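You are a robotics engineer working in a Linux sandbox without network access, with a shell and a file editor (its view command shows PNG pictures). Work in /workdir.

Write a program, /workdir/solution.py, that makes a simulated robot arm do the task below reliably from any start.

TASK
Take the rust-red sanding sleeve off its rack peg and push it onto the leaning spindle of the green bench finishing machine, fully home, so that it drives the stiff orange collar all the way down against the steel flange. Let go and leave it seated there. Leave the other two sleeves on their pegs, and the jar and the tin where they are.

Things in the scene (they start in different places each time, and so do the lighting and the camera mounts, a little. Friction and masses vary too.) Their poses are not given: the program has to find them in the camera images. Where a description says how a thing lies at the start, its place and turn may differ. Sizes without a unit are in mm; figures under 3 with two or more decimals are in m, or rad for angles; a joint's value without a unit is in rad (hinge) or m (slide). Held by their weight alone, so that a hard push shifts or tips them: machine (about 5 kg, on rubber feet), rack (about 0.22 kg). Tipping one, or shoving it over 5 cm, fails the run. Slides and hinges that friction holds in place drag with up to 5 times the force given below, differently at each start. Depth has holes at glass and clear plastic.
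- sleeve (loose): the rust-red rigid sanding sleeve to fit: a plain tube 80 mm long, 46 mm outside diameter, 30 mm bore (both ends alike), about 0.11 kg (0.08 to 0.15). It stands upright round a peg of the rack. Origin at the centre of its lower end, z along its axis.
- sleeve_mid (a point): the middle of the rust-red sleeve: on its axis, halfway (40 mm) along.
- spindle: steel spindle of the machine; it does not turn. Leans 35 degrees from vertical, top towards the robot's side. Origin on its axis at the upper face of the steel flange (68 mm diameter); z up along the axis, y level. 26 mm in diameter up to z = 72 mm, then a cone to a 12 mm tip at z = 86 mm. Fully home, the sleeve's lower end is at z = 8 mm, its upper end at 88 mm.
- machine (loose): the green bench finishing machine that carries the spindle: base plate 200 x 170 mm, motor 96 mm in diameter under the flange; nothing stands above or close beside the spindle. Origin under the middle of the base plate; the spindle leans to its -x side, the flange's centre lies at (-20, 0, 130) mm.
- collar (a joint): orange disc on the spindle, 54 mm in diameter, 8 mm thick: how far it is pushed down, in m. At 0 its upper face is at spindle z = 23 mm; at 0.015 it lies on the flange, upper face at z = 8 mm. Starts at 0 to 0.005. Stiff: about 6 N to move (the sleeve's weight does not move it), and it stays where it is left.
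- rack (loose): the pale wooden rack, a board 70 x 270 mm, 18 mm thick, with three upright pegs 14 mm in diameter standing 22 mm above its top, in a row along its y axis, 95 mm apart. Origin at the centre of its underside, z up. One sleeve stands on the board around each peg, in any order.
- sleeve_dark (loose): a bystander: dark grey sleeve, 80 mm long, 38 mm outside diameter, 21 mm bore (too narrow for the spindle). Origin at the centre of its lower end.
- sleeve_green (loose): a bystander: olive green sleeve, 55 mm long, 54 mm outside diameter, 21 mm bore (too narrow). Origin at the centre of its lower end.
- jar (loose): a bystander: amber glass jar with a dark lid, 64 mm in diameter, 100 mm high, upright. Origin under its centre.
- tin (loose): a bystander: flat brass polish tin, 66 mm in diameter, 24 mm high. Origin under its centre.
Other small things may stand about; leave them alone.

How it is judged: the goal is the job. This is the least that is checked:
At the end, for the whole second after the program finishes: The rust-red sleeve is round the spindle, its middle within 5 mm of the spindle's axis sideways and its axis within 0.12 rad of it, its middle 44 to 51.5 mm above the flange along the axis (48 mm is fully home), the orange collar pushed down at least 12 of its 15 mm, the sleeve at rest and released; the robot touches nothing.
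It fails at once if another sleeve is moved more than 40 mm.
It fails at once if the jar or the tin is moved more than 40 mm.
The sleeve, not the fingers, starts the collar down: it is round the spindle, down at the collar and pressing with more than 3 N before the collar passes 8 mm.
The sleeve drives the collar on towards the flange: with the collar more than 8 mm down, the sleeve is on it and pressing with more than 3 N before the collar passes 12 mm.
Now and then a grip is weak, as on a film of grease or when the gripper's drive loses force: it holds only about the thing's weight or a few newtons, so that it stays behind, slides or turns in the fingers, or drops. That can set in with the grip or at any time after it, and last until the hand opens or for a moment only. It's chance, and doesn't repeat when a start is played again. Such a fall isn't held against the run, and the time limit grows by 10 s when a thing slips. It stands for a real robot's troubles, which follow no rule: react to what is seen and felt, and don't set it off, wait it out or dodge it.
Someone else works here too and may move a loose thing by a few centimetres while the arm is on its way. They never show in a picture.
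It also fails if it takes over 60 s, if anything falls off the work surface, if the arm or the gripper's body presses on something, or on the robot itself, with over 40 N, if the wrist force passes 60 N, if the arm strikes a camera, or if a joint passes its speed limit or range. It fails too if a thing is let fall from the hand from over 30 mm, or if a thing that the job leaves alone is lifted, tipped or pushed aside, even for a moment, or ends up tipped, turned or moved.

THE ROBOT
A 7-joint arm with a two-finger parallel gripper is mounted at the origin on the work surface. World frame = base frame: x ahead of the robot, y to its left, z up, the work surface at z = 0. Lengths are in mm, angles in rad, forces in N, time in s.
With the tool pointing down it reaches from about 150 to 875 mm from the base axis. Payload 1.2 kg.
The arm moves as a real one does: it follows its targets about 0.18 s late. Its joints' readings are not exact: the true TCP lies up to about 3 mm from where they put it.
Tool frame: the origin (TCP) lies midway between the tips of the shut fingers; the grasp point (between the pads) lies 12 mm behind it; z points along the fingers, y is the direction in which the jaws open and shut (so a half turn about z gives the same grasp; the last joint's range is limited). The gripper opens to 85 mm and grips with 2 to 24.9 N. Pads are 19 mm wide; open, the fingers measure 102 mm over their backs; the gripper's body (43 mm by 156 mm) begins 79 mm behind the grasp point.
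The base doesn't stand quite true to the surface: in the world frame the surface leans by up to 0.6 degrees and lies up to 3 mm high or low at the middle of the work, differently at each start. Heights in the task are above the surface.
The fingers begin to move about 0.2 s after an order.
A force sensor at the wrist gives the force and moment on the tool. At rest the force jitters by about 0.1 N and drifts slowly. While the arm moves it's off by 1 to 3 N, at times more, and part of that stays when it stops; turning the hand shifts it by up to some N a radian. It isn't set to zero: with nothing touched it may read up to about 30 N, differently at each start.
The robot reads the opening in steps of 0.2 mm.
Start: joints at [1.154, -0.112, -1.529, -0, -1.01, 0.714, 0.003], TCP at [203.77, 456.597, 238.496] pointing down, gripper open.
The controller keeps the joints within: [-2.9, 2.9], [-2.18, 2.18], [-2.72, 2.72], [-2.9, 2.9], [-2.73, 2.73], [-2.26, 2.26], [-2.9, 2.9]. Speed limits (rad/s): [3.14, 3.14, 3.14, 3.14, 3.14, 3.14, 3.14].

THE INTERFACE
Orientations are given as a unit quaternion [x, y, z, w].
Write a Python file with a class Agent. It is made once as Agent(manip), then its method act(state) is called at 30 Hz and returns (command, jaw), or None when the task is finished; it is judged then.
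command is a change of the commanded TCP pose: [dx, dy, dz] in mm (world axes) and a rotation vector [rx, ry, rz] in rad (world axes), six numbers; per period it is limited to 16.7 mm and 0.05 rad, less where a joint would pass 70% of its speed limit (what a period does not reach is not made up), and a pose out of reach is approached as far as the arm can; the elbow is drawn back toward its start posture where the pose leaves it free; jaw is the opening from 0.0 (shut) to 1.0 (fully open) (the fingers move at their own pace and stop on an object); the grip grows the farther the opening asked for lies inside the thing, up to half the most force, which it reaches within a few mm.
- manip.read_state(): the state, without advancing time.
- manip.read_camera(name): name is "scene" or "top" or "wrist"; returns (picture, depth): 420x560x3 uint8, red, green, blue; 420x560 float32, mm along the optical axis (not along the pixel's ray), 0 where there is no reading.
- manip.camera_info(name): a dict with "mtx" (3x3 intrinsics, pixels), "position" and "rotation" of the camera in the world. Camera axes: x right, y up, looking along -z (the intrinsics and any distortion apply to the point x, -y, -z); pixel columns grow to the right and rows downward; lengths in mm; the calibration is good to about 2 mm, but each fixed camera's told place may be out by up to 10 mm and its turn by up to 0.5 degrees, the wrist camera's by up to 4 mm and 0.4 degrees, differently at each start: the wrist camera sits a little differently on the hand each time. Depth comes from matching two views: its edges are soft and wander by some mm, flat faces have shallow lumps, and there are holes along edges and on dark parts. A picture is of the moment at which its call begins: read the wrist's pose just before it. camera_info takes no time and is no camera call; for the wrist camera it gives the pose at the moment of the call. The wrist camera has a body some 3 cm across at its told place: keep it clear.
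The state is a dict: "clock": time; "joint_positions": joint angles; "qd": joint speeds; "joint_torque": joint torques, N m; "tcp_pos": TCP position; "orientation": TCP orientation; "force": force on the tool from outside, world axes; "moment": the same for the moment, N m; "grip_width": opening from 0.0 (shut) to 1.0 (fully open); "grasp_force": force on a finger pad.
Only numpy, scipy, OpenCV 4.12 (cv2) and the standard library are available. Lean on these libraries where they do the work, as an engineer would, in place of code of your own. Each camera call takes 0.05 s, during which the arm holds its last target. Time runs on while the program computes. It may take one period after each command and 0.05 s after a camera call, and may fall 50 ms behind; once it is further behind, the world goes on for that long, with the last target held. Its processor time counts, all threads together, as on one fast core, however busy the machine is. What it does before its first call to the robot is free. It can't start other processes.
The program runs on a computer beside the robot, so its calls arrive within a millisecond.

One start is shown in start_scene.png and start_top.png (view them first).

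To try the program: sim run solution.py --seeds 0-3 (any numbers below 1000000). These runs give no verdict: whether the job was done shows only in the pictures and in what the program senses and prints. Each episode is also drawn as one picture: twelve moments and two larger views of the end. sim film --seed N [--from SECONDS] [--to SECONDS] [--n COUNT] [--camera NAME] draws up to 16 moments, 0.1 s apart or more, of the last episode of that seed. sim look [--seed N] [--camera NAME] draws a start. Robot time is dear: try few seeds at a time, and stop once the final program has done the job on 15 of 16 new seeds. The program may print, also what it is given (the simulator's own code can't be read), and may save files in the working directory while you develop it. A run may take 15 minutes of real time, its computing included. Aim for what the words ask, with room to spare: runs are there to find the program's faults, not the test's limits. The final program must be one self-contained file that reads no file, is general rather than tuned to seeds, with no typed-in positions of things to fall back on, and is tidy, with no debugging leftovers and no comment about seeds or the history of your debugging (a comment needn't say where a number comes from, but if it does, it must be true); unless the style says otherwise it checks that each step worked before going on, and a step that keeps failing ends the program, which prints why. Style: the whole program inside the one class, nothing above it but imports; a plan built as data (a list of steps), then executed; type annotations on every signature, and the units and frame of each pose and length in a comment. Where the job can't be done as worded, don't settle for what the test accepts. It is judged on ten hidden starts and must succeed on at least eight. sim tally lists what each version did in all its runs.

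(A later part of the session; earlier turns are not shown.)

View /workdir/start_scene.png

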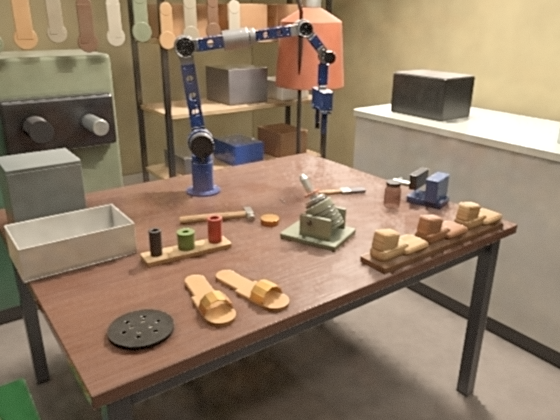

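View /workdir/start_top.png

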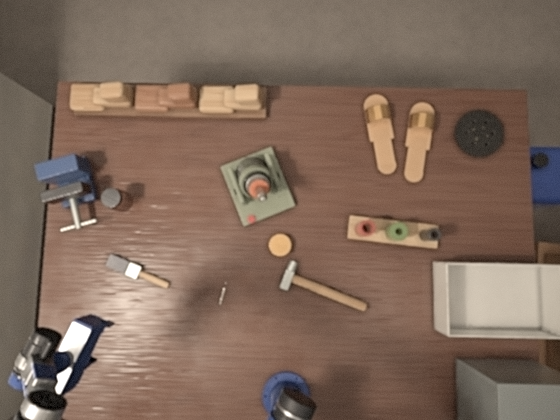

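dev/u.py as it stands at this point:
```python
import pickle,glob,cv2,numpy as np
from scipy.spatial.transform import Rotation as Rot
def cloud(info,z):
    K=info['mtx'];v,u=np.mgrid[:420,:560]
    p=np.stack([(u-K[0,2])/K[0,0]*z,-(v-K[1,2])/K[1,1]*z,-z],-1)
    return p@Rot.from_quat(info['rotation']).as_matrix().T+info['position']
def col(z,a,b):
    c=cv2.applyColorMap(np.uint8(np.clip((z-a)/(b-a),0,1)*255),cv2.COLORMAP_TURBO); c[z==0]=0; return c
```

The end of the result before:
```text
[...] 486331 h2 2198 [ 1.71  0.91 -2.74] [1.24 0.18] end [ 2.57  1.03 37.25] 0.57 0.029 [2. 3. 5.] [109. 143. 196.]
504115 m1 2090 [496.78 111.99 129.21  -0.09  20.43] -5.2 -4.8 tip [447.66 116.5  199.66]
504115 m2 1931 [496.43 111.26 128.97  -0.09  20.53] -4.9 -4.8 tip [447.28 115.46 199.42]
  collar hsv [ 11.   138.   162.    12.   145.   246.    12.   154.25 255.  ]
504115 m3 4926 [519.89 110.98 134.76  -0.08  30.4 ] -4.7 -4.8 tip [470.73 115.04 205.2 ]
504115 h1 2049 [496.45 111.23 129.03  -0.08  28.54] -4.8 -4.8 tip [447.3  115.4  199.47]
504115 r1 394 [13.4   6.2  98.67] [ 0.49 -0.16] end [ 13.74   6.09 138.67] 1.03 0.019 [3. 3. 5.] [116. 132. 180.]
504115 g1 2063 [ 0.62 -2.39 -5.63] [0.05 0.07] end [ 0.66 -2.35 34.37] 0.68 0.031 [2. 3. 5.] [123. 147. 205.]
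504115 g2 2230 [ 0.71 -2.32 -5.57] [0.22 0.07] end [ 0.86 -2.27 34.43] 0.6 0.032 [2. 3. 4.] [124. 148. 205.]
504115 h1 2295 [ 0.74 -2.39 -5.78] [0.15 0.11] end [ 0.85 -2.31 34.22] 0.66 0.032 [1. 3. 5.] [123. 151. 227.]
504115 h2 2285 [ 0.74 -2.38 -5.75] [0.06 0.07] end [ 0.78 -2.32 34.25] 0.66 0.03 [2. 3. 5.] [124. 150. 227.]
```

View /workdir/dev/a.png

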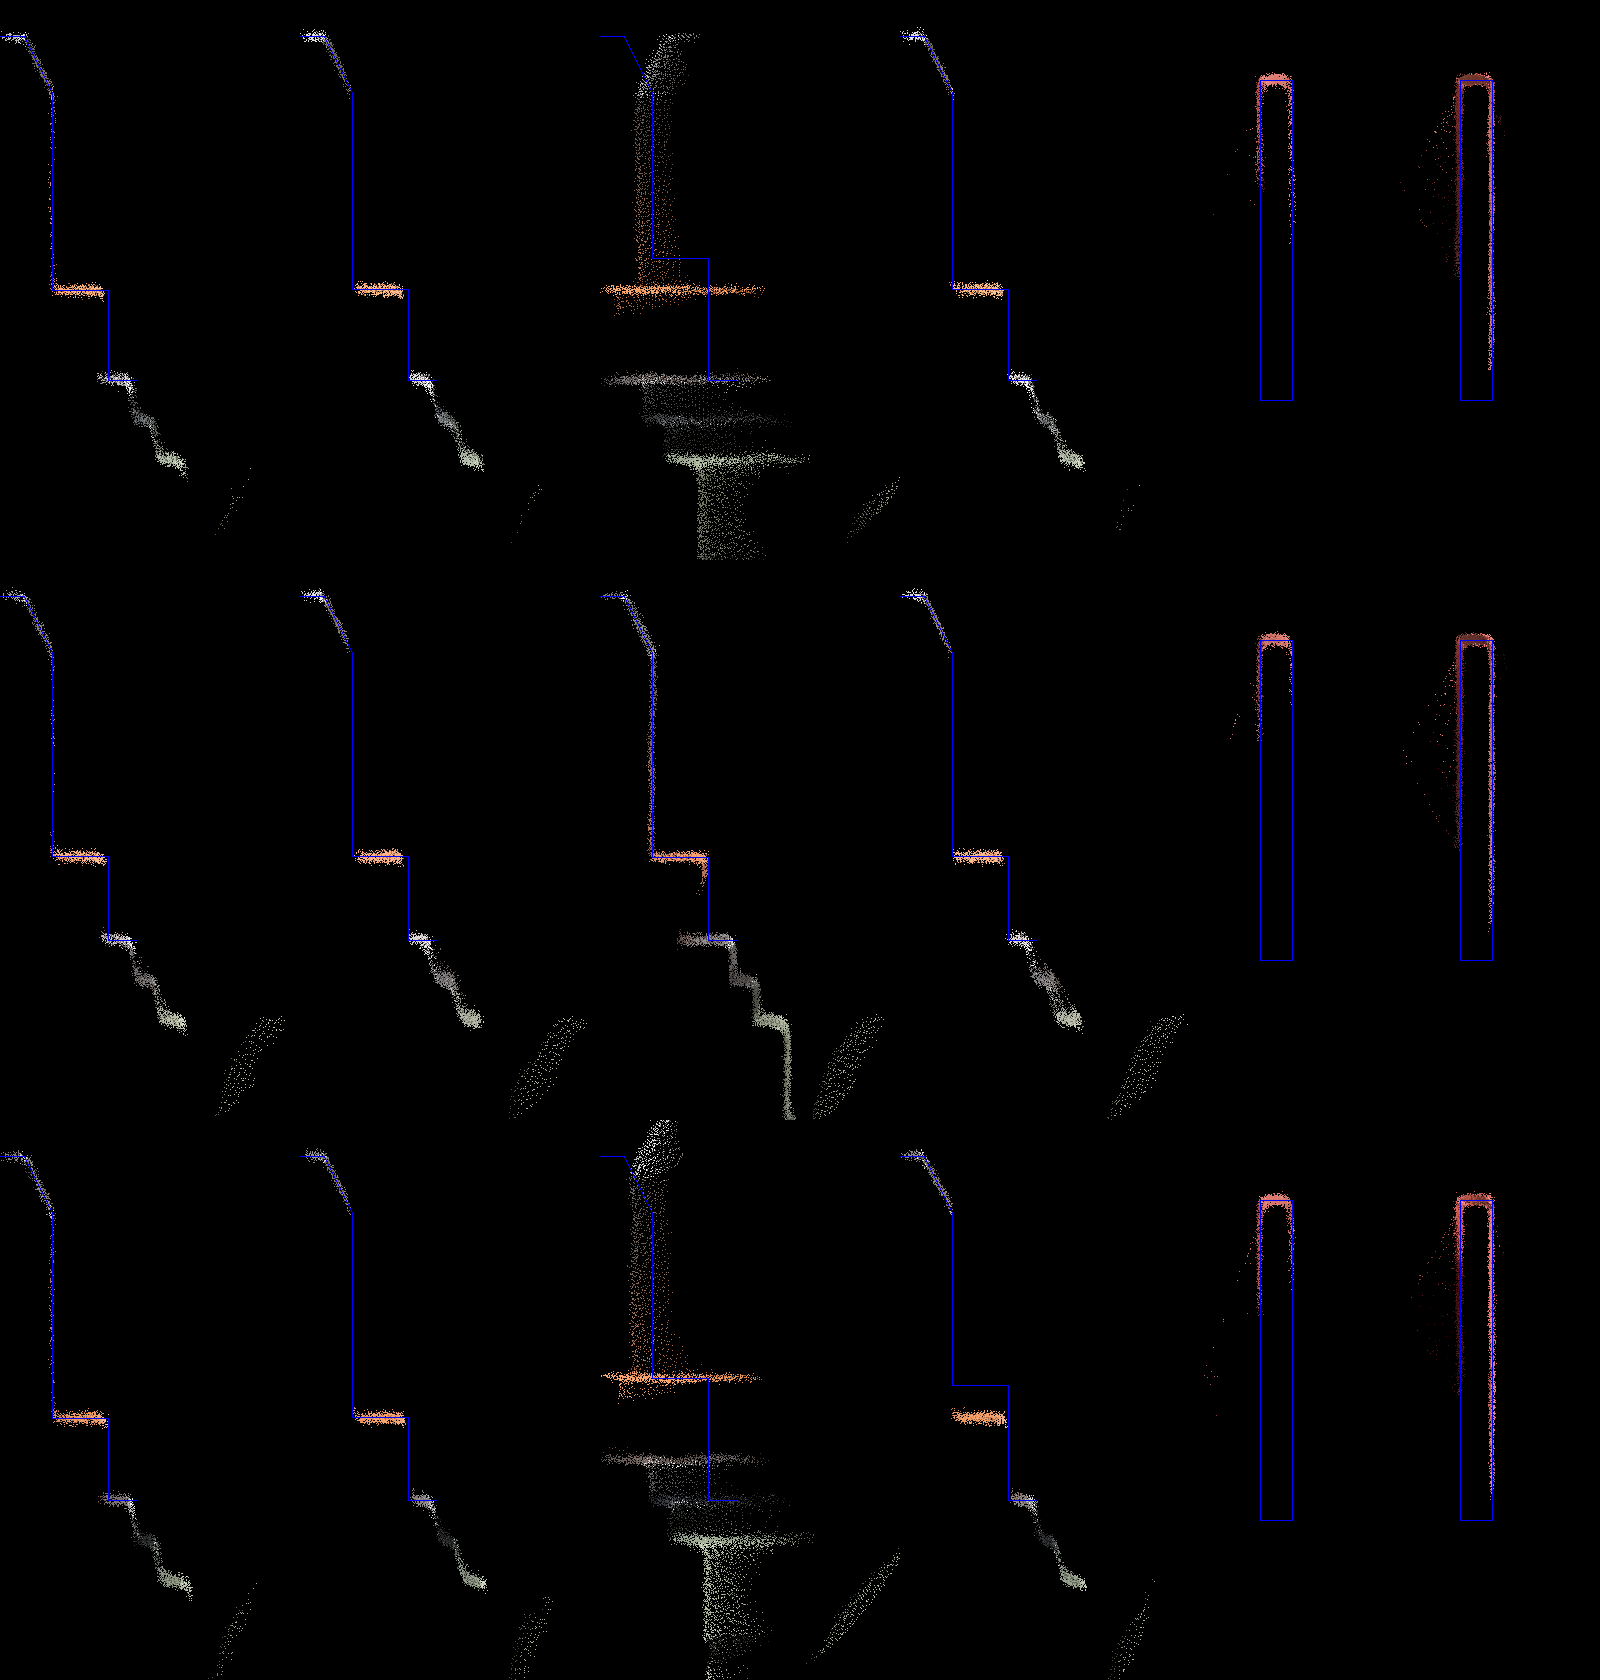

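```bash
cd /workdir; cat > dev/w.py <<'E'
from u import *
np.set_printoptions(suppress=True,precision=1,linewidth=200)
def cal(st,i,im,z):
    R=Rot.from_quat(st['orientation']).as_matrix();T=(cloud(i,z)-st['tcp_pos'])@R
    g=cv2.morphologyEx(z,cv2.MORPH_GRADIENT,np.ones((3,3)));T=T[(z>0)&(g<8)]
    F=T[(T[:,2]>-70)&(T[:,2]<15)&(abs(T[:,0])<25)&(abs(T[:,1])<70)]
    pad=F[F[:,2]>-22]
    B=T[(T[:,2]<-70)&(abs(T[:,0])<30)&(abs(T[:,1])>65)]
    return np.array([np.percentile(F[:,0],25),np.percentile(pad[pad[:,1]>0,1],15),np.percentile(pad[pad[:,1]<0,1],85),np.percentile(pad[:,2],98),np.percentile(B[:,2],90),np.median(B[:,0])])
for f in sorted(glob.glob('dev/d_*.pkl')):
    d=pickle.load(open(f,'rb'));print(cal(d['st'],*d['wrist']))
    i,im,z=d['top'];P=cloud(i,z);hsv=cv2.cvtColor(im,cv2.COLOR_RGB2HSV)
    m=(z>0)&(P[...,2]>-5)&(hsv[...,0]>22)&(hsv[...,0]<75)&(hsv[...,1]>25)
    n,l,s,c=cv2.connectedComponentsWithStats(m.astype(np.uint8))
    for k in np.argsort(-s[:,4])[1:4]: print('    ',s[k,4],np.array(np.hstack(cv2.minAreaRect(P[l==k][:,:2].astype(np.float32)))),np.percentile(hsv[l==k],[10,50,90],axis=0).T.ravel())
for f in ('592212','486331','504115'):
    L,S=pickle.load(open('dev/p_%s.pkl'%f,'rb'))
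    for n in ('start','m1','m3','r1'):
        P=cloud(S[n][1],S[n][3])[...,2];print(f,cal(*S[n]),np.median(P[abs(P)<12]).round(1))
E
python3 dev/w.py
```

```text
[ -7.9  43.  -41.   -5.6 -86.4 -17.2]
     2570 [507.7 348.9 196.1 166.6  26.9] [ 24.  27.  28.  43.  47.  58. 113. 169. 200.]
     260 [479.7 -82.8  52.1  57.1  20.8] [ 24.   31.   35.   66.   70.5  84.  120.7 172.  184. ]
     6 [578.9 370.7   9.7   5.2  55.1] [ 23.   23.   23.   61.   64.   67.   93.   95.5 102.5]
[ -9.7  40.5 -44.1  -6.5 -86.9 -19.1]
     2477 [601.4 106.3 197.  164.9  12.9] [ 24.   27.   29.   41.   47.   55.  108.  146.  197.4]
     255 [499.2 -88.5  51.9  52.9   2.8] [ 25.   33.   36.   69.   73.   86.6 118.4 171.  179. ]
     93 [899.9 529.1  46.7  47.2  29.4] [ 23.  24.  25.  50.  55.  59. 254. 255. 255.]
[ -6.4  39.7 -44.4  -4.8 -85.4 -15.4]
     2453 [527.8 114.3 163.4 194.3  85.2] [ 24.  26.  27.  45.  49.  61.  95. 154. 178.]
     1275 [  76.4 -574.4   98.   151.8    0. ] [ 23.  23.  23.  26.  27.  28. 145. 149. 153.]
     270 [ 539.9 -295.7   53.9   73.8   39.1] [ 25.   34.   36.   74.   78.   91.  107.  146.5 155. ]
[ -7.6  38.9 -44.9  -7.  -86.8 -16.9]
     2417 [620.  213.9 166.4 194.6  81.3] [ 24.  27.  28.  41.  45.  58. 113. 182. 208.]
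     285 [ 459.9 -250.3   48.6   67.5   22.7] [ 25.  32.  35.  58.  63.  81. 123. 188. 195.]
     2 [ 554.5  231.6    3.8    0.  -134.8] [ 23.   23.   23.   29.4  31.   32.6 220.  232.  244. ]
[-11.9  39.3 -45.   -3.2 -83.8 -21.2]
     2570 [628.7 161.6 198.1 167.9   1.8] [ 24.  29.  30.  40.  43.  56.  97. 169. 189.]
     323 [ 434.8 -245.6   53.    68.5   11.8] [ 24.2  34.   38.   66.   71.   84.8 121.4 170.  176. ]
     16 [ 32.2 -40.2  17.1   9.3  43.6] [23.  25.  26.  27.5 30.5 40.  47.5 61.5 88. ]
[-10.   40.2 -44.   -2.5 -82.8 -19.5]
     2240 [611.6 145.  161.7 196.7  83.9] [ 24.  26.  27.  44.  49.  57. 114. 165. 184.]
     267 [ 508.2 -266.9   52.3   53.9   14.9] [ 25.   32.   35.   63.   68.   86.4 119.8 184.  192.4]
     29 [585.  621.6  11.8  33.4  18.5] [23.  23.  23.  26.8 29.  32.4 72.8 76.  81.2]
592212 [ -7.5  38.8 -44.9  -6.5 -86.8 -16.7] 8.9
592212 [ -7.5  38.7 -45.   -6.5 -86.9 -16.7] 4.7
592212 [ -7.5  38.8 -44.9  -6.4 -86.9 -16.7] 7.4
592212 [ -7.6  38.8 -44.9  -6.4 -86.8 -16.7] 4.9
486331 [ -8.   43.1 -41.1  -5.7 -86.4 -17.2] 5.4
486331 [ -7.9  43.1 -41.1  -5.7 -86.5 -17.2] 1.1
486331 [ -7.9  43.1 -41.1  -5.7 -86.3 -17.3] 3.5
486331 [ -7.9  43.  -41.1  -5.8 -86.6 -17.1] 3.0
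504115 [ -6.3  39.6 -44.4  -4.4 -85.3 -15.4] 2.2
504115 [ -6.4  39.6 -44.3  -4.2 -85.3 -15.4] -0.6
504115 [ -6.4  39.6 -44.4  -4.1 -85.2 -15.5] 0.4
504115 [ -6.4  39.5 -44.4  -4.3 -85.4 -15.4] -1.4
```

```bash
cd /workdir; cat > solution.py <<'E'
from dataclasses import dataclass
from typing import Any, Callable, Generator, Iterator, Optional

import cv2
import numpy as np
from scipy.optimize import least_squares
from scipy.spatial.transform import Rotation


class Agent:
    """Takes the rust-red sleeve off its rack and pushes it home on the leaning spindle.

    Lengths are in mm, angles in rad, forces in N and times in s. Frames:
      world    the robot's base frame, z up
      tool     origin at the TCP, z along the fingers, y across the jaws, camera on the -x side
      spindle  z along the spindle, from the upper face of the flange
    """

    RATE = 30.0             # commands per s
    UP = np.array([0.0, 0.0, 1.0])  # world

    BORE_R = 15.0           # mm, sleeve's inner radius
    SLEEVE_R = 23.0         # mm, sleeve's outer radius
    HALF = 40.0             # mm, half the sleeve's length
    LEAN = np.radians(35)   # rad, spindle from the vertical
    FLANGE_BACK = 20.0      # mm, flange from the middle of the base plate, towards the lean
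    FLANGE_HEIGHT = 130.0   # mm above the surface
    TIP_Z = 86.0            # mm, spindle z of the tip
    COLLAR_Z = 23.0         # mm, spindle z of the collar's upper face at its highest
    HOME_Z = 8.0            # mm, spindle z of the sleeve's lower end when home

    OPEN = 85.0             # mm, widest opening
    PAD_Z = -12.0           # mm, tool z of the grasp point
    TRAVEL_Z = 275.0        # mm, world z of the TCP at which a held sleeve clears the spindle
    PUSH_FORCE = 38.0       # N, above the collar's greatest drag and well below the wrist's limit
    BUMP_FORCE = 9.0        # N, taken as a collision where none is expected

    Motion = Iterator[np.ndarray]  # yields one command per period: mm and rad, world axes

    class Setback(Exception):
        """A step did not work; `resume` names the step to go on from, if not the plan's choice."""

        def __init__(self, reason: str, resume: Optional[str] = None) -> None:
            super().__init__(reason)
            self.resume = resume

    @dataclass
    class Step:
        name: str
        run: Callable[[], Iterator[np.ndarray]]
        resume: str         # step to go on from after a setback
        tries: int          # setbacks of this step at which the program gives up

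    @dataclass
    class Line:
        point: np.ndarray   # mm, in the frame that its user names
        axis: np.ndarray    # unit vector, same frame

    @dataclass
    class View:
        points: np.ndarray  # mm, world, one per pixel
        hsv: np.ndarray
        valid: np.ndarray   # pixels with a depth, away from depth edges
        eye: np.ndarray     # mm, world, the camera
        tcp: np.ndarray     # mm, world, when the picture was taken
        turn: Rotation      # tool to world, when the picture was taken

    # ------------------------------------------------------------------ plan

    def __init__(self, manip: Any) -> None:
        self.manip = manip
        self.plan = [
            self.Step("survey", self.survey, "survey", 3),
            self.Step("find", self.find, "find", 4),
            self.Step("reach", self.reach, "find", 4),
            self.Step("grasp", self.grasp, "find", 4),
            self.Step("lift", self.lift, "find", 4),
            self.Step("carry", self.carry, "find", 4),
            self.Step("align", self.align, "carry", 5),
            self.Step("insert", self.insert, "carry", 4),
            self.Step("release", self.release, "release", 2),
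            self.Step("seat", self.seat, "seat", 3),
        ]
        self.program = self.execute()
        self.state: dict = {}
        self.opening = self.OPEN                    # mm, asked of the jaws
        self.aim = np.zeros(3)                      # mm, world, commanded TCP
        self.aim_turn = Rotation.identity()         # tool to world, commanded
        self.parking = np.zeros(3)                  # mm, world, TCP out of the top camera's way
        self.camera_shift = np.zeros(3)             # mm, tool, added to the wrist camera's place
        self.spindle: Optional[Agent.Line] = None   # world: flange's centre, axis towards the tip
        self.sleeve: Optional[Agent.Line] = None    # world: sleeve's middle and axis
        self.held: Optional[Agent.Line] = None      # tool: sleeve's middle, axis towards free end
        self.obstacles = np.zeros((0, 3))           # mm, world, points around the sleeve

    def act(self, state: dict) -> Optional[tuple[np.ndarray, float]]:
        self.state = state
        command = next(self.program, None)
        return None if command is None else (command, self.opening / self.OPEN)

    def execute(self) -> Motion:
        """Runs the plan, going back to an earlier step after a setback."""
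        self.aim, self.aim_turn = self.pose()
        self.parking = self.aim.copy()
        names = [step.name for step in self.plan]
        setbacks = dict.fromkeys(names, 0)
        index = 0
        while index < len(self.plan):
            step = self.plan[index]
            try:
                yield from step.run()
                index += 1
            except self.Setback as setback:
                setbacks[step.name] += 1
                print(f"{self.state['clock']:.1f} s, {step.name}: {setback}")
                if setbacks[step.name] >= step.tries:
                    print(f"Giving up: '{step.name}' keeps failing ({setback}).")
                    return
                index = names.index(setback.resume or step.resume)
        print("Done: the sleeve is seated and the hand is clear.")

    # ----------------------------------------------------------------- steps

    def survey(self) -> Motion:
        """Calibrates the wrist camera on the fingers and finds the machine from above."""
        yield from self.wait(0.1)
        self.calibrate(self.look("wrist"))
        self.spindle = self.spot_machine(self.look("top"))

    def find(self) -> Motion:
        """Finds the sleeve from above, then measures it with the wrist camera."""
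        if self.opening < self.OPEN:
            yield from self.set_jaws(self.OPEN)
        yield from self.rise()
        spots = self.spot_sleeves(self.look("top"))
        if not spots:
            yield from self.move(self.at_travel_height(self.parking), self.upright(self.parking))
            spots = self.spot_sleeves(self.look("top"))
        for spot in spots[:2]:
            yield from self.move(self.at_travel_height(spot), self.upright(spot))
            view = self.look("wrist")
            self.sleeve = self.fit_sleeve(view, self.Line(spot, self.UP), 110.0)
            if self.sleeve is None:
                continue
            if self.on_spindle(self.sleeve):
                raise self.Setback("the sleeve is already on the spindle", "seat")
            self.obstacles = self.surroundings(view, self.sleeve)
            return
        raise self.Setback("the sleeve is not to be seen")

    def reach(self) -> Motion:
        """Brings the open jaws in front of the sleeve, following it if it has been moved."""
        for _ in range(3):
            point, turn = self.choose_grasp()
            ready = point - turn.apply([0.0, 0.0, 75.0])
            if np.linalg.norm(ready[:2] - self.aim[:2]) > 40.0:
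                yield from self.move(np.r_[ready[:2], self.aim[2]], turn, settle=False)
            yield from self.move(ready, turn, speed=250.0)
            if self.track_sleeve() < 8.0:
                return
        raise self.Setback("the sleeve does not stay still")

    def grasp(self) -> Motion:
        """Slides the jaws around the sleeve's middle and shuts them."""
        turn, ready = self.aim_turn, self.aim.copy()
        try:
            yield from self.move(self.grasp_tcp(turn), turn, speed=110.0, guard=True)
            if self.track_sleeve() > 3.0:
                target = self.grasp_tcp(turn)
                if np.linalg.norm(target - self.aim) > 15.0:
                    raise self.Setback("the sleeve has been moved", "reach")
                yield from self.move(target, turn, speed=60.0, guard=True)
            yield from self.set_jaws(0.0)
            if not self.gripping():
                raise self.Setback("the jaws did not shut on the sleeve")
        except self.Setback:
            yield from self.set_jaws(self.OPEN)
            yield from self.move(ready, turn, speed=150.0)
            raise
        self.held = self.to_tool(self.sleeve, *self.pose())

    def lift(self) -> Motion:
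        """Lifts the sleeve off its peg, checking on the way that it comes along."""
        start, gripped = self.aim.copy(), self.held
        for height in (14.0, 45.0):
            yield from self.move(start + height * self.UP, self.aim_turn, speed=100.0, exact=False)
            view = self.look("wrist")
            self.measure_held(view)
            slide = np.linalg.norm(self.held.point - gripped.point)
            if slide > 6.0:
                yield from self.move(start + max(height - slide, 0.0) * 0.0 * self.UP,
                                     self.aim_turn, speed=100.0, exact=False)
                raise self.Setback(f"the sleeve slid {slide:.0f} mm in the fingers")

    def carry(self) -> Motion:
        """Carries the sleeve to where the camera sees both it and the spindle."""
        point, turn = self.pose_for(self.TIP_Z + 75.0, aside=30.0)
        yield from self.rise(holding=True)
        yield from self.move(point, turn, holding=True)

    def align(self) -> Motion:
        """Measures sleeve and spindle in one picture and lines them up just off the tip."""
        view = self.look("wrist")
        self.measure_held(view)
        self.spindle = self.fit_spindle(view, self.guess_spindle(view))
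        for _ in range(3):
            point, turn = self.pose_for(self.TIP_Z + 14.0)
            yield from self.move(point, turn, speed=140.0, guard=True, holding=True)
            view = self.look("wrist")
            self.measure_held(view)
            if np.linalg.norm(self.fit_spindle(view, self.spindle).point - self.spindle.point) > 4.0:
                raise self.Setback("the machine has been moved")
            new_point, new_turn = self.pose_for(self.TIP_Z + 14.0)
            if (np.linalg.norm(new_point - point) < 2.0
                    and (new_turn * turn.inv()).magnitude() < 0.03):
                return
        raise self.Setback("the sleeve keeps shifting in the fingers")

    def insert(self) -> Motion:
        """Slides the sleeve down the spindle and drives the collar as far as the grip allows."""
        start, rest = self.aim.copy(), (yield from self.rest_force())
        end = self.held.point + self.HALF * self.held.axis  # mm, tool, the sleeve's free end
        reached = yield from self.push(end, self.COLLAR_Z + 4.0, 45.0, 12.0, rest)
        if reached > self.COLLAR_Z + 12.0:
            yield from self.move(start, self.aim_turn, speed=100.0)
            raise self.Setback(f"the sleeve jammed {reached:.0f} mm above the flange")
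        yield from self.push(end, self.HOME_Z - 3.0, 14.0, self.PUSH_FORCE, rest)
        yield from self.unload(rest)

    def release(self) -> Motion:
        """Opens the jaws and draws them back past the sleeve's upper end."""
        yield from self.set_jaws(self.OPEN)
        if self.state["grip_width"] * self.OPEN < 2 * self.SLEEVE_R + 15.0:
            raise self.Setback("the jaws did not open")
        yield from self.move(self.aim + 75.0 * self.spindle.axis, self.aim_turn,
                             speed=180.0, settle=False)

    def seat(self) -> Motion:
        """Checks that the sleeve is home, and presses on its rim with the fingertips if not."""
        gap = yield from self.inspect()
        if gap < 0.8:
            return
        origin, axis, turn = self.spindle.point, self.spindle.axis, self.spindle_turn()
        rim = self.HOME_Z + 2 * self.HALF  # mm, spindle z of the upper end when home
        centre = self.sleeve.point - axis * self.height_on_spindle(self.sleeve.point)
        ready = centre + axis * (rim + gap + 9.0)
        self.opening = 2 * self.BORE_R - 2.0
        yield from self.move(ready, turn, speed=120.0, guard=True)
        yield from self.set_jaws(self.opening)
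        rest = yield from self.rest_force()
        yield from self.push(np.zeros(3), rim - 6.0, 14.0, self.PUSH_FORCE + 4.0, rest)
        yield from self.move(ready, turn, speed=100.0, settle=False)
        self.opening = self.OPEN
        gap = yield from self.inspect()
        if gap > 1.5:
            raise self.Setback(f"the sleeve is still {gap:.1f} mm from home")

    def inspect(self) -> Generator[np.ndarray, None, float]:
        """Looks at the released sleeve; returns how far it is from home (mm, along the spindle)."""
        point = self.spindle.point + (self.TIP_Z + 50.0) * self.spindle.axis
        yield from self.move(point, self.spindle_turn(), speed=180.0, exact=False)
        view = self.look("wrist")
        home = self.Line(self.spindle.point + (self.HOME_Z + self.HALF) * self.spindle.axis,
                         self.spindle.axis)
        self.sleeve = self.fit_sleeve(view, home, 90.0)
        if self.sleeve is None or not self.on_spindle(self.sleeve):
            raise self.Setback("the sleeve is not on the spindle", "find")
        self.spindle = self.fit_spindle(view, self.spindle, covered=True)
        return self.height_on_spindle(self.sleeve.point) - self.HOME_Z - self.HALF

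    # ---------------------------------------------------------------- motion

    def pose(self) -> tuple[np.ndarray, Rotation]:
        """The measured TCP (mm, world) and turn (tool to world)."""
        return np.array(self.state["tcp_pos"], float), Rotation.from_quat(self.state["orientation"])

    def command(self, point: np.ndarray, turn: Rotation) -> np.ndarray:
        """The command that takes the commanded pose to `point` (mm, world) and `turn`."""
        change = np.r_[point - self.aim, (turn * self.aim_turn.inv()).as_rotvec()]
        self.aim, self.aim_turn = point, turn
        return change

    def wait(self, seconds: float) -> Motion:
        for _ in range(round(seconds * self.RATE)):
            yield np.zeros(6)

    def move(self, point: np.ndarray, turn: Rotation, speed: float = 350.0, settle: bool = True,
             exact: bool = True, guard: bool = False, holding: bool = False) -> Motion:
        """Moves the TCP straight to `point` (mm, world), peaking at `speed` (mm/s).

        `settle` waits for the arm to stop and `exact` then takes out what error is left.
        `guard` stops at a collision, and `holding` if the sleeve is lost.
        """
        force = np.array(self.state["force"])
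        for command in self.path(point, turn, speed, settle, exact):
            yield command
            if holding and not self.gripping():
                raise self.Setback("the sleeve has dropped", "find")
            if guard and np.linalg.norm(self.state["force"] - force) > self.BUMP_FORCE:
                yield from self.path(*self.pose(), 350.0, False, False)
                raise self.Setback("the hand ran into something")

    def path(self, point: np.ndarray, turn: Rotation, speed: float, settle: bool,
             exact: bool) -> Motion:
        """The commands of `move`."""
        for attempt in range(4):
            start, start_turn = self.aim, self.aim_turn
            swing = (turn * start_turn.inv()).as_rotvec()
            distance, angle = np.linalg.norm(point - start), np.linalg.norm(swing)
            seconds = max(1.5 * distance / speed, np.sqrt(distance / 250.0), 1.5 * angle / 1.1)
            count = max(int(np.ceil(seconds * self.RATE)), 1)
            for time in np.arange(1, count + 1) / count:
                share = time * time * (3.0 - 2.0 * time)
                yield self.command(start + share * (point - start),
                                   Rotation.from_rotvec(share * swing) * start_turn)
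            if not settle:
                return
            yield from self.come_to_rest()
            reached, reached_turn = self.pose()
            miss, twist = np.linalg.norm(reached - point), (reached_turn * turn.inv()).magnitude()
            if not exact or (miss < 1.2 + attempt and twist < 0.008 * (1 + attempt)):
                return
            self.aim, self.aim_turn = reached, reached_turn
        raise self.Setback(f"the arm stays {miss:.0f} mm and {twist:.2f} rad short of its goal")

    def come_to_rest(self) -> Motion:
        """Waits out the arm's lag, until the TCP is still."""
        yield from self.wait(0.3)
        for _ in range(15):
            before = self.pose()[0]
            yield np.zeros(6)
            if np.linalg.norm(self.pose()[0] - before) < 0.15:
                return

    def rise(self, holding: bool = False) -> Motion:
        """Goes straight up to the height at which the hand may travel."""
        if self.aim[2] < self.TRAVEL_Z - 40.0:
            yield from self.move(self.at_travel_height(self.aim), self.aim_turn, speed=280.0,
                                 settle=False, holding=holding)

    def set_jaws(self, opening: float) -> Motion:
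        """Asks for `opening` (mm) and waits until the fingers stop."""
        self.opening = opening
        yield from self.wait(0.3)
        for _ in range(15):
            before = self.state["grip_width"]
            yield from self.wait(0.07)
            if abs(self.state["grip_width"] - before) * self.OPEN < 0.5:
                return

    def gripping(self) -> bool:
        """Whether the shut jaws stand about a sleeve's width apart."""
        return abs(self.state["grip_width"] * self.OPEN - 2 * self.SLEEVE_R) < 7.0

    def rest_force(self) -> Generator[np.ndarray, None, np.ndarray]:
        """The wrist sensor's reading with nothing touched (N, world axes)."""
        readings = []
        for _ in range(4):
            yield np.zeros(6)
            readings.append(self.state["force"])
        return np.mean(readings, axis=0)

    def push(self, probe: np.ndarray, goal: float, speed: float, limit: float,
             rest: np.ndarray) -> Generator[np.ndarray, None, float]:
        """Pushes down the spindle, giving way sideways, at up to `speed` (mm/s).

        Stops when `probe` (mm, tool) is at `goal` (mm, spindle z) or is held up by about `limit`
        (N above `rest`). Returns the spindle z that `probe` has reached.
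        """
        axis, heights = self.spindle.axis, []
        for _ in range(round(6.0 * self.RATE)):
            point, turn = self.pose()
            heights.append(self.height_on_spindle(point + turn.apply(probe)))
            force = self.state["force"] - rest
            thrust = force @ axis
            side = force - thrust * axis
            stuck = len(heights) > 8 and heights[-8] - heights[-1] < 0.3
            if heights[-1] < goal + 1.0 or thrust > limit or (stuck and thrust > limit - 5.0):
                break
            forward = min(speed, 3.0 * (heights[-1] - goal) + 4.0, speed * (1.12 - thrust / limit))
            size = max(np.linalg.norm(side), 1e-6)
            give = side / size * np.clip(0.8 * (size - 1.5), 0.0, 8.0)  # mm/s, world
            yield self.command(self.aim + (give - forward * axis) / self.RATE, self.aim_turn)
        return heights[-1]

    def unload(self, rest: np.ndarray) -> Motion:
        """Eases back along the spindle until the hand no longer presses."""
        for _ in range(30):
            if (self.state["force"] - rest) @ self.spindle.axis < 12.0:
                return
            yield self.command(self.aim + 15.0 / self.RATE * self.spindle.axis, self.aim_turn)

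    # -------------------------------------------------------------- geometry

    @staticmethod
    def unit(vector: np.ndarray) -> np.ndarray:
        return vector / np.linalg.norm(vector)

    def hand_turn(self, fingers: np.ndarray, camera_side: np.ndarray) -> Rotation:
        """The turn with the fingers along `fingers` and the camera towards `camera_side` (world)."""
        x = self.unit(fingers * (camera_side @ fingers) - camera_side)
        return Rotation.from_matrix(np.c_[x, np.cross(fingers, x), fingers])

    def upright(self, point: np.ndarray) -> Rotation:
        """Fingers down over `point` (mm, world) with the last joint in mid range."""
        return self.hand_turn(-self.UP, point)

    def spindle_turn(self) -> Rotation:
        """Fingers down the spindle with the camera on top."""
        return self.hand_turn(-self.spindle.axis, self.UP)

    def at_travel_height(self, point: np.ndarray) -> np.ndarray:
        return np.r_[point[:2], self.TRAVEL_Z]

    def height_on_spindle(self, point: np.ndarray) -> float:
        """Spindle z (mm) of `point` (mm, world)."""
        return float((point - self.spindle.point) @ self.spindle.axis)

    def on_spindle(self, sleeve: Line) -> bool:
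        """Whether `sleeve` (world) is round the spindle."""
        radius, height = self.cylindrical(sleeve.point[None], self.spindle)
        return bool(radius[0] < 15.0 and 30.0 < height[0] < self.TIP_Z + self.HALF
                    and abs(sleeve.axis @ self.spindle.axis) > 0.9)

    def to_tool(self, sleeve: Line, point: np.ndarray, turn: Rotation) -> Line:
        """`sleeve` (world) in the tool frame at `point` and `turn`, its axis towards the free end."""
        axis = turn.inv().apply(sleeve.axis)
        return self.Line(turn.inv().apply(sleeve.point - point),
                         axis if axis @ [-0.3, 0.0, 1.0] > 0 else -axis)

    def pose_for(self, height: float, aside: float = 0.0) -> tuple[np.ndarray, Rotation]:
        """The TCP (mm, world) and turn that hold the sleeve along the spindle, with its free end
        at spindle z `height` (mm) and `aside` (mm) below the axis."""
        square = self.spindle_turn()
        turn = square * Rotation.align_vectors([[0, 0, 1], [0, 1, 0]], [self.held.axis, [0, 1, 0]],
                                               weights=[np.inf, 1.0])[0]
        middle = self.spindle.point + square.apply([aside, 0.0, -height - self.HALF])
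        return middle - turn.apply(self.held.point), turn

    def grasp_tcp(self, turn: Rotation) -> np.ndarray:
        """The TCP (mm, world) that puts the pads at the sleeve's middle."""
        return self.sleeve.point - turn.apply([0.0, 0.0, self.PAD_Z + 2.0])

    def choose_grasp(self) -> tuple[np.ndarray, Rotation]:
        """The TCP (mm, world) and turn of a grasp that clears the things around the sleeve.

        A standing sleeve is taken along its axis. A fallen one is taken at a slant, so that one
        end sticks out ahead of the fingers.
        """
        axis = self.sleeve.axis * (1.0 if self.sleeve.axis[2] < 0 else -1.0)
        outward = self.unit(np.r_[self.sleeve.point[:2], 0.0])
        options = []  # (turn, mm of clearance that it is worth giving up to avoid it)
        if axis[2] < -0.8:
            for yaw in np.radians(np.arange(-90, 91, 15)):
                side = Rotation.from_rotvec(yaw * self.UP).apply(outward)
                options.append((self.hand_turn(axis, side), 3.0 * abs(yaw)))
        else:
            for free_end in (axis, -axis):
                side = self.unit(np.r_[free_end[:2], 0.0])
                if side @ outward < -0.2:
                    continue
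                for slant in np.radians([40, 28, 15]):
                    fingers = np.sin(slant) * side - np.cos(slant) * self.UP
                    options.append((self.hand_turn(fingers, side),
                                    2.0 - 8.0 * slant - 3.0 * (side @ outward)))
        rooms = [self.clearance(self.grasp_tcp(turn), turn) for turn, _ in options]
        best = int(np.argmax([min(room, 15.0) - cost for room, (_, cost) in zip(rooms, options)]))
        if rooms[best] < 2.0:
            raise self.Setback("there is no room for the hand around the sleeve")
        return self.grasp_tcp(options[best][0]), options[best][0]

    def clearance(self, point: np.ndarray, turn: Rotation) -> float:
        """Distance (mm) from the obstacles to the open hand as it comes in along its fingers."""
        if len(self.obstacles) < 3:
            return np.inf
        local = turn.inv().apply(self.obstacles - point)
        local[:, 1] = np.abs(local[:, 1])
        boxes = np.array([[[-10, 42, -400], [10, 52, 0]],       # mm, tool: fingertip
                          [[-10, 42, -400], [10, 58, -25]],     # finger
                          [[-22, 0, -400], [22, 82, -83]],      # body
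                          [[-100, 0, -400], [0, 30, -125]]])    # camera
        beyond = np.maximum(np.maximum(boxes[:, :1] - local, local - boxes[:, 1:]), 0.0)
        return float(np.sort(np.linalg.norm(beyond, axis=2).min(axis=0))[2])

    @staticmethod
    def cylindrical(points: np.ndarray, line: Line) -> tuple[np.ndarray, np.ndarray]:
        """Distance from `line` and place along it (mm) of each point."""
        offsets = points - line.point
        heights = offsets @ line.axis
        return np.linalg.norm(offsets - heights[:, None] * line.axis, axis=1), heights

    @staticmethod
    def corner_distance(across: np.ndarray, along: np.ndarray) -> np.ndarray:
        """Signed distance (mm) to a solid, given how far each point is beyond its side and end."""
        return (np.hypot(np.maximum(across, 0.0), np.maximum(along, 0.0))
                + np.minimum(np.maximum(across, along), 0.0))

    def sleeve_distance(self, points: np.ndarray, sleeve: Line) -> np.ndarray:
        """Signed distance (mm) of each point to the sleeve's surface."""
        radius, height = self.cylindrical(points, sleeve)
        return self.corner_distance(np.maximum(self.BORE_R - radius, radius - self.SLEEVE_R),
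                                    np.abs(height) - self.HALF)

    def spindle_distance(self, points: np.ndarray, spindle: Line, collar: float) -> np.ndarray:
        """Signed distance (mm) to the machine's stepped outline, the collar's face at `collar`."""
        radius, height = self.cylindrical(points, spindle)
        cone = (2.0 * (radius - 13.0) + height - 72.0) / np.sqrt(5.0)
        shaft = np.maximum(self.corner_distance(radius - 13.0, height - self.TIP_Z), cone)
        steps = ((27.0, collar), (34.0, 0.0), (40.0, -10.0), (48.0, -20.0))  # mm: radius, spindle z
        return np.minimum.reduce([shaft] + [self.corner_distance(radius - r, height - z)
                                            for r, z in steps])

    def lean_axis(self, heading: float) -> np.ndarray:
        """The spindle's axis (world) when the machine's x axis points at `heading` (rad, world)."""
        return np.array([-np.cos(heading) * np.sin(self.LEAN),
                         -np.sin(heading) * np.sin(self.LEAN), np.cos(self.LEAN)])

    # ------------------------------------------------------------ perception

    def look(self, name: str) -> View:
        """Takes a picture and turns its depth into world points."""
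        self.state = self.manip.read_state()
        info = self.manip.camera_info(name)
        picture, depth = self.manip.read_camera(name)
        tcp, turn = self.pose()
        eye = np.array(info["position"], float)
        valid = depth > 0
        if name == "wrist":
            eye += turn.apply(self.camera_shift)
            valid &= cv2.morphologyEx(depth, cv2.MORPH_GRADIENT, np.ones((3, 3), np.uint8)) < 9.0
        rows, columns = np.indices(depth.shape, dtype=np.float32)
        to_world = (Rotation.from_quat(info["rotation"]).as_matrix() @ np.diag([1.0, -1.0, -1.0])
                    @ np.linalg.inv(info["mtx"]))
        points = cv2.transform(cv2.merge([columns * depth, rows * depth, depth]),
                               np.c_[to_world, eye])
        return self.View(points, cv2.cvtColor(picture, cv2.COLOR_RGB2HSV), valid, eye, tcp, turn)

    def calibrate(self, view: View) -> None:
        """Corrects the wrist camera's place so that the open fingers are seen where they are."""
        x, y, z = view.turn.inv().apply(view.points[view.valid] - view.tcp).T  # mm, tool
        fingers = (np.abs(x) < 25.0) & (np.abs(y) < 70.0) & (z > -70.0) & (z < 15.0)
        pads = fingers & (z > -22.0)
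        left, right = y[pads & (y > 0)], y[pads & (y < 0)]
        if min(len(left), len(right)) < 30:
            raise self.Setback("the wrist camera does not see both fingers")
        seen = np.array([np.percentile(x[fingers], 25),
                         (np.percentile(left, 15) + np.percentile(right, 85)) / 2.0,
                         np.percentile(z[pads], 98)])
        expected = np.array([-9.0, 0.0, -4.5])  # mm, tool: near face, middle, last depth at the tips
        self.camera_shift += np.clip(expected - seen, -5.0, 5.0)

    @staticmethod
    def surface_height(view: View) -> float:
        """World z (mm) of the work surface in this view."""
        heights = view.points[::4, ::4, 2][view.valid[::4, ::4]]
        heights = heights[np.abs(heights) < 20.0]
        return float(np.median(heights)) if len(heights) else 0.0

    @staticmethod
    def blobs(view: View, mask: np.ndarray, least: int) -> list[np.ndarray]:
        """The points (mm, world) of each patch of `mask` with `least` pixels, largest first."""
        _, labels, stats, _ = cv2.connectedComponentsWithStats(mask.astype(np.uint8))
        areas = stats[1:, cv2.CC_STAT_AREA]
        return [view.points[(labels == index + 1) & view.valid].astype(float)
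                for index in np.argsort(-areas)[:8] if areas[index] >= least]

    @staticmethod
    def reddish(view: View, hue_limit: int) -> np.ndarray:
        hue = view.hsv[..., 0]
        return ((hue <= hue_limit) | (hue >= 172)) & (view.hsv[..., 1] > 95) & (view.hsv[..., 2] > 30)

    def spot_machine(self, view: View) -> Line:
        """The spindle (world), roughly, from the green base plate in the top view."""
        surface = self.surface_height(view)
        hue, saturation = view.hsv[..., 0], view.hsv[..., 1]
        green = (view.valid & (hue > 19) & (hue < 75) & (saturation > 20)
                 & (view.points[..., 2] > surface + 5.0))
        for points in self.blobs(view, green, 700):
            centre, sides, angle = cv2.minAreaRect(points[:, :2].astype(np.float32))
            if abs(max(sides) - 200.0) > 25.0 or abs(min(sides) - 170.0) > 25.0:
                continue
            heading = np.radians(angle + (90.0 if sides[1] > sides[0] else 0.0))
            if self.lean_axis(heading)[:2] @ centre > 0:
                heading += np.pi
            axis = self.lean_axis(heading)
            flange = centre + self.FLANGE_BACK * self.unit(axis[:2])
            return self.Line(np.r_[flange, surface + self.FLANGE_HEIGHT], axis)
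        raise self.Setback("the machine is not to be seen")

    def spot_sleeves(self, view: View) -> list[np.ndarray]:
        """Places (mm, world) in the top view that may be the sleeve, the likeliest first."""
        heights = view.points[..., 2] - self.surface_height(view)
        reach = np.linalg.norm(view.points[..., :2], axis=2)
        mask = (view.valid & self.reddish(view, 8) & (heights > 28.0) & (heights < 235.0)
                & (reach > 150.0) & (reach < 875.0))
        mask = cv2.morphologyEx(mask.astype(np.uint8), cv2.MORPH_CLOSE, np.ones((3, 3), np.uint8))
        return [np.median(points, axis=0) for points in self.blobs(view, mask, 35)]

    def fit_sleeve(self, view: View, guess: Line, reach: float) -> Optional[Line]:
        """The sleeve (world) fitted to the red points within `reach` (mm) of `guess`, if it is there."""
        mask = (view.valid & self.reddish(view, 6)
                & (view.points[..., 2] > self.surface_height(view) + 10.0))
        mask[mask] = np.linalg.norm(view.points[mask] - guess.point, axis=1) < reach
        blobs = self.blobs(view, mask, 40)
        if not blobs:
            return None
        points = np.vstack(blobs)
        points = points[np.linalg.norm(points - np.median(blobs[0], axis=0), axis=1) < 75.0]
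        if len(points) < 200:
            return None
        points = points[np.linspace(0, len(points) - 1, min(len(points), 700)).astype(int)]
        centroid = points.mean(axis=0)
        behind = centroid + 10.0 * self.unit(centroid - view.eye)
        directions = [guess.axis, *np.linalg.svd(points - centroid, full_matrices=False)[2], self.UP]
        starts = [guess] + [self.Line(behind, axis) for axis in directions]
        best, best_share = None, 0.7
        for start in starts:
            sleeve = self.refine_sleeve(points, start, view.eye)
            share = np.mean(np.abs(self.sleeve_distance(points, sleeve)) < 1.6)
            if share > best_share:
                best, best_share = sleeve, share
            if share > 0.9:
                break
        return best

    def refine_sleeve(self, points: np.ndarray, start: Line, eye: np.ndarray) -> Line:
        """The tube nearest `start` through `points`, seen from `eye` (all mm, world)."""
        axis = start.axis * (1.0 if start.axis @ (eye - start.point) > 0 else -1.0)
        near_end = np.percentile((points - start.point) @ axis, 98)
        middle = start.point + (near_end - self.HALF) * axis
        across = np.linalg.svd(axis[None])[2][1:]

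        def sleeve(x: np.ndarray) -> "Agent.Line":
            return self.Line(middle + x[:3], self.unit(axis + x[3:] @ across / self.HALF))

        fit = least_squares(lambda x: self.sleeve_distance(points, sleeve(x)), np.zeros(5),
                            loss="soft_l1", x_scale=5.0, ftol=1e-4, max_nfev=30)
        return sleeve(fit.x)

    def track_sleeve(self) -> float:
        """Measures the loose sleeve again; returns how far it is from where it was (mm)."""
        sleeve = self.fit_sleeve(self.look("wrist"), self.sleeve, 110.0)
        if sleeve is None:
            raise self.Setback("the sleeve is no longer in view", "find")
        shift = float(np.linalg.norm(sleeve.point - self.sleeve.point))
        self.sleeve = sleeve
        return shift

    def measure_held(self, view: View) -> None:
        """Measures how the sleeve lies in the hand."""
        guess = self.Line(view.tcp + view.turn.apply(self.held.point),
                          view.turn.apply(self.held.axis))
        sleeve = self.fit_sleeve(view, guess, 100.0)
        if sleeve is None or not self.gripping():
            raise self.Setback("the sleeve is not in the hand", "find")
        self.held = self.to_tool(sleeve, view.tcp, view.turn)

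    def scenery(self, view: View, centre: np.ndarray, reach: float) -> np.ndarray:
        """Points (mm, world) within `reach` of `centre` that are not the hand's or red."""
        points = view.points[view.valid & ~self.reddish(view, 6)]
        points = points[np.linalg.norm(points - centre, axis=1) < reach].astype(float)
        return points[view.turn.inv().apply(points - view.tcp)[:, 2] > 4.0]

    def surroundings(self, view: View, sleeve: Line) -> np.ndarray:
        """Points (mm, world), one per 4 mm cell, on the things that stand around the sleeve."""
        points = self.scenery(view, sleeve.point, 230.0)
        points = points[points[:, 2] > self.surface_height(view) + 7.0]
        points = points[self.sleeve_distance(points, sleeve) > 5.0]
        return np.unique(np.round(points / 4.0), axis=0) * 4.0

    def guess_spindle(self, view: View) -> Line:
        """The spindle (world), shifted to where its tip stands out in this view."""
        axis = self.spindle.axis
        points = self.scenery(view, self.spindle.point + self.TIP_Z * axis, 75.0)
        held = self.Line(view.tcp + view.turn.apply(self.held.point),
                         view.turn.apply(self.held.axis))
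        points = points[self.sleeve_distance(points, held) > 8.0]
        if len(points) < 60:
            raise self.Setback("the spindle is not in view")
        heights = points @ axis
        tip = points[heights > np.sort(heights)[-10] - 8.0]
        return self.Line(np.median(tip, axis=0) - (self.TIP_Z - 2.0) * axis, axis)

    def fit_spindle(self, view: View, guess: Line, covered: bool = False) -> Line:
        """The spindle (world) fitted to the view; `covered` if the sleeve is on it."""
        scenery = self.scenery(view, guess.point + 25.0 * guess.axis, 85.0)
        heading = np.arctan2(-guess.axis[1], -guess.axis[0])
        collar = self.HOME_Z + 4.0 if covered else self.COLLAR_Z - 2.5

        def spindle(x: np.ndarray) -> "Agent.Line":
            return self.Line(guess.point + x[:3], self.lean_axis(heading + x[3] / 50.0))

        x = np.zeros(5)  # mm: shift in the world, turn at a radius of 50, shift of the collar
        for loss in ("soft_l1", "cauchy"):
            radius, height = self.cylindrical(scenery, spindle(x))
            points = scenery[(radius < 52.0) & (height > -26.0)
                             & ((height < 30.0) | (not covered))]
            if len(points) < 250:
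                raise self.Setback("too little of the machine is in view")
            points = points[::len(points) // 1200 + 1]
            fit = least_squares(
                lambda x: np.r_[self.spindle_distance(points, spindle(x), collar + x[4]), x[3:]],
                x, loss=loss, x_scale=3.0, ftol=1e-4, max_nfev=25)
            x = fit.x
        if np.mean(np.abs(fit.fun) < 2.0) < 0.75:
            raise self.Setback("the view does not match the spindle")
        return spindle(x)
E
cat > dev/hook.py <<'E'

import pickle as _pk, time as _t, os as _os
np.set_printoptions(suppress=True,precision=2,linewidth=200)
_A=Agent
class Agent(_A):
    def __init__(s,m):
        super().__init__(m); s.L=[]; s.V=[]; s.tag=''
        for st in s.plan:
            def w(st=st,r=st.run):
                s.tag=st.name; print('>',st.name,round(s.state['clock'],1)); yield from r()
            st.run=w
    def act(s,st):
        s.L.append((s.tag,st,s.aim.copy(),s.spindle))
        if len(s.L)==1: s.id='%d'%(abs(st['force'][0])*1000); print('id',s.id)
        r=super().act(st)
        if r is None:
            _pk.dump(([(a,b,c,d and (d.point,d.axis)) for a,b,c,d in s.L],s.V),open('/workdir/dev/r_%s.pkl'%s.id,'wb'))
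        return r
    def look(s,n):
        v=super().look(n); s.V.append((s.tag,n,s.state['clock'],v.points,v.hsv,v.valid,v.eye,v.tcp,v.turn.as_quat())); return v
    def calibrate(s,v):
        super().calibrate(v); print('  shift',s.camera_shift)
    def measure_held(s,v):
        super().measure_held(v); print('  held',s.held.point,np.degrees(s.held.axis[:2]),round(s.state['grip_width']*85,1),round(s.state['grasp_force'],1))
    def fit_sleeve(s,*a):
        t=_t.process_time();r=super().fit_sleeve(*a)
        if s.tag in('find','reach','grasp','seat') or r is None: print('  sleeve',r and (r.point,r.axis),round(_t.process_time()-t,2))
        return r
    def fit_spindle(s,*a,**k):
        t=_t.process_time();r=super().fit_spindle(*a,**k); print('  spindle',r.point,np.degrees(np.arctan2(-r.axis[1],-r.axis[0])).round(1),round(_t.process_time()-t,2)); return r
    def push(s,probe,goal,speed,limit,rest):
        n=len(s.L);r=yield from super().push(probe,goal,speed,limit,rest)
        F=np.array([l[1]['force'] for l in s.L[n-1:]])-rest;a=F@s.spindle.axis
        print('  push to %.1f thrust max %.1f end %.1f side %.1f t %.1f'%(r,a.max(),a[-1],np.linalg.norm(F-a[:,None]*s.spindle.axis,axis=1).max(),len(a)/30)); return r
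    def inspect(s):
        r=yield from super().inspect(); print('  gap %.2f'%r); return r
E
cat > dev/go.sh <<'E'
cd /workdir; cat solution.py dev/hook.py $2 > dbg.py; sim run dbg.py --seeds $1
E
bash dev/go.sh 0-2
```

```text
seed 0: ran (25.55 s)
  peaks (forces smoothed over 0.04 s; joint_speed as a share of its limit): {'wrist_N': 27.14, 'joint_speed': 0.38}
  printed:
    id 4748
    > survey 0.0
      shift [-1.5   2.97  2.07]
    > find 0.1
      sleeve (array([ 409.88, -337.27,   60.56]), array([-0., -0.,  1.])) 0.04
    > reach 5.5
      sleeve (array([ 410.  , -337.63,   60.08]), array([-0.  , -0.02,  1.  ])) 0.02
    > grasp 7.3
      sleeve (array([ 409.81, -338.4 ,   59.75]), array([-0.01, -0.01,  1.  ])) 0.02
    > lift 9.4
      held [ -0.58   0.16 -10.67] [0.16 0.55] 45.3 12.4
      held [ -0.57   0.15 -10.63] [0.11 0.58] 45.3 12.4
    > carry 11.1
    > align 15.1
      held [ -0.44  -0.17 -10.64] [0.29 0.5 ] 45.3 12.4
      spindle [592.72 216.68 134.97] -6.9 0.08
      held [ -0.36  -0.19 -10.6 ] [0.34 0.54] 45.3 12.4
      spindle [593.17 216.37 134.91] -6.9 0.09
    > insert 17.2
      push to 27.8 thrust max 0.8 end 0.2 side 1.3 t 1.8
      push to 5.9 thrust max 27.8 end 25.5 side 5.2 t 2.5
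    > release 22.2
    > seat 23.5
      sleeve (array([564.68, 219.67, 173.39]), array([-0.57,  0.07,  0.82])) 0.14
      spindle [592.47 216.61 134.68] -6.9 0.06
      gap -0.25
    Done: the sleeve is seated and the hand is clear.
seed 1: ran (23.82 s)
  peaks (forces smoothed over 0.04 s; joint_speed as a share of its limit): {'wrist_N': 24.75, 'joint_speed': 0.34}
  printed:
    id 1391
    > survey 0.0
      shift [-1.04 -1.02  1.44]
    > find 0.1
      sleeve (array([ 447.17, -187.15,   59.92]), array([ 0.01, -0.01,  1.  ])) 0.02
    > reach 4.7
      sleeve (array([ 448.09, -188.9 ,   59.71]), array([ 0.01, -0.  ,  1.  ])) 0.02
    > grasp 6.5
      sleeve (array([ 448.4 , -189.15,   59.51]), array([0.01, 0.  , 1.  ])) 0.03
    > lift 8.6
      held [ -0.81  -0.33 -10.6 ] [-0.22 -0.83] 45.7 12.4
      held [ -0.91  -0.32 -10.58] [-0.52 -0.77] 45.7 12.4
    > carry 10.2
    > align 14.2
      held [ -0.67  -0.16 -10.73] [-0.19 -0.29] 45.7 12.4
      spindle [499.23 327.92 130.99] 27.2 0.06
      held [ -0.63  -0.23 -10.82] [-0.01 -0.22] 45.7 12.4
      spindle [499.71 328.17 131.1 ] 27.3 0.04
    > insert 15.5
      push to 27.3 thrust max 1.4 end -0.3 side 1.5 t 1.9
      push to 6.0 thrust max 25.4 end 23.6 side 5.0 t 2.5
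    > release 20.4
    > seat 21.8
      sleeve (array([473.67, 315.41, 169.78]), array([-0.51, -0.26,  0.82])) 0.02
      spindle [499.16 328.06 130.85] 27.3 0.06
      gap 0.21
    Done: the sleeve is seated and the hand is clear.
seed 2: ran (24.85 s)
  peaks (forces smoothed over 0.04 s; joint_speed as a share of its limit): {'wrist_N': 25.8, 'joint_speed': 0.43}
  printed:
    id 354
    > survey 0.0
      shift [-2.66  2.36 -0.07]
    > find 0.1
      sleeve (array([ 602.64, -234.93,   56.11]), array([-0.01, -0.01,  1.  ])) 0.03
    > reach 6.0
      sleeve (array([ 602.68, -235.21,   56.48]), array([ 0., -0.,  1.])) 0.02
    > grasp 7.8
      sleeve (array([ 603.25, -235.09,   56.6 ]), array([-0., -0.,  1.])) 0.02
    > lift 9.9
      held [ -0.56  -0.23 -11.17] [ 0.23 -0.29] 46.1 12.5
      held [ -0.58  -0.19 -11.14] [ 0.39 -0.23] 46.1 12.5
    > carry 11.6
    > align 15.4
      held [ -0.59   0.03 -11.26] [0.18 0.15] 46.1 12.4
      spindle [498.92 113.64 130.6 ] -4.9 0.05
      held [ -0.58  -0.02 -11.28] [0.16 0.09] 46.1 12.4
      spindle [499.21 113.78 130.71] -4.8 0.08
    > insert 16.5
      push to 27.5 thrust max 1.7 end 0.2 side 1.3 t 1.8
      push to 5.8 thrust max 26.5 end 24.4 side 5.5 t 2.4
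    > release 21.4
    > seat 22.8
      sleeve (array([469.89, 116.95, 169.1 ]), array([-0.57,  0.05,  0.82])) 0.02
      spindle [498.93 113.81 130.62] -4.4 0.07
      gap 0.27
    Done: the sleeve is seated and the hand is clear.
seed 0 drawn, picture: /workdir/pics/film_12_0.png
seed 1 drawn, picture: /workdir/pics/film_12_1.png
seed 2 drawn, picture: /workdir/pics/film_12_2.png
3 run
```

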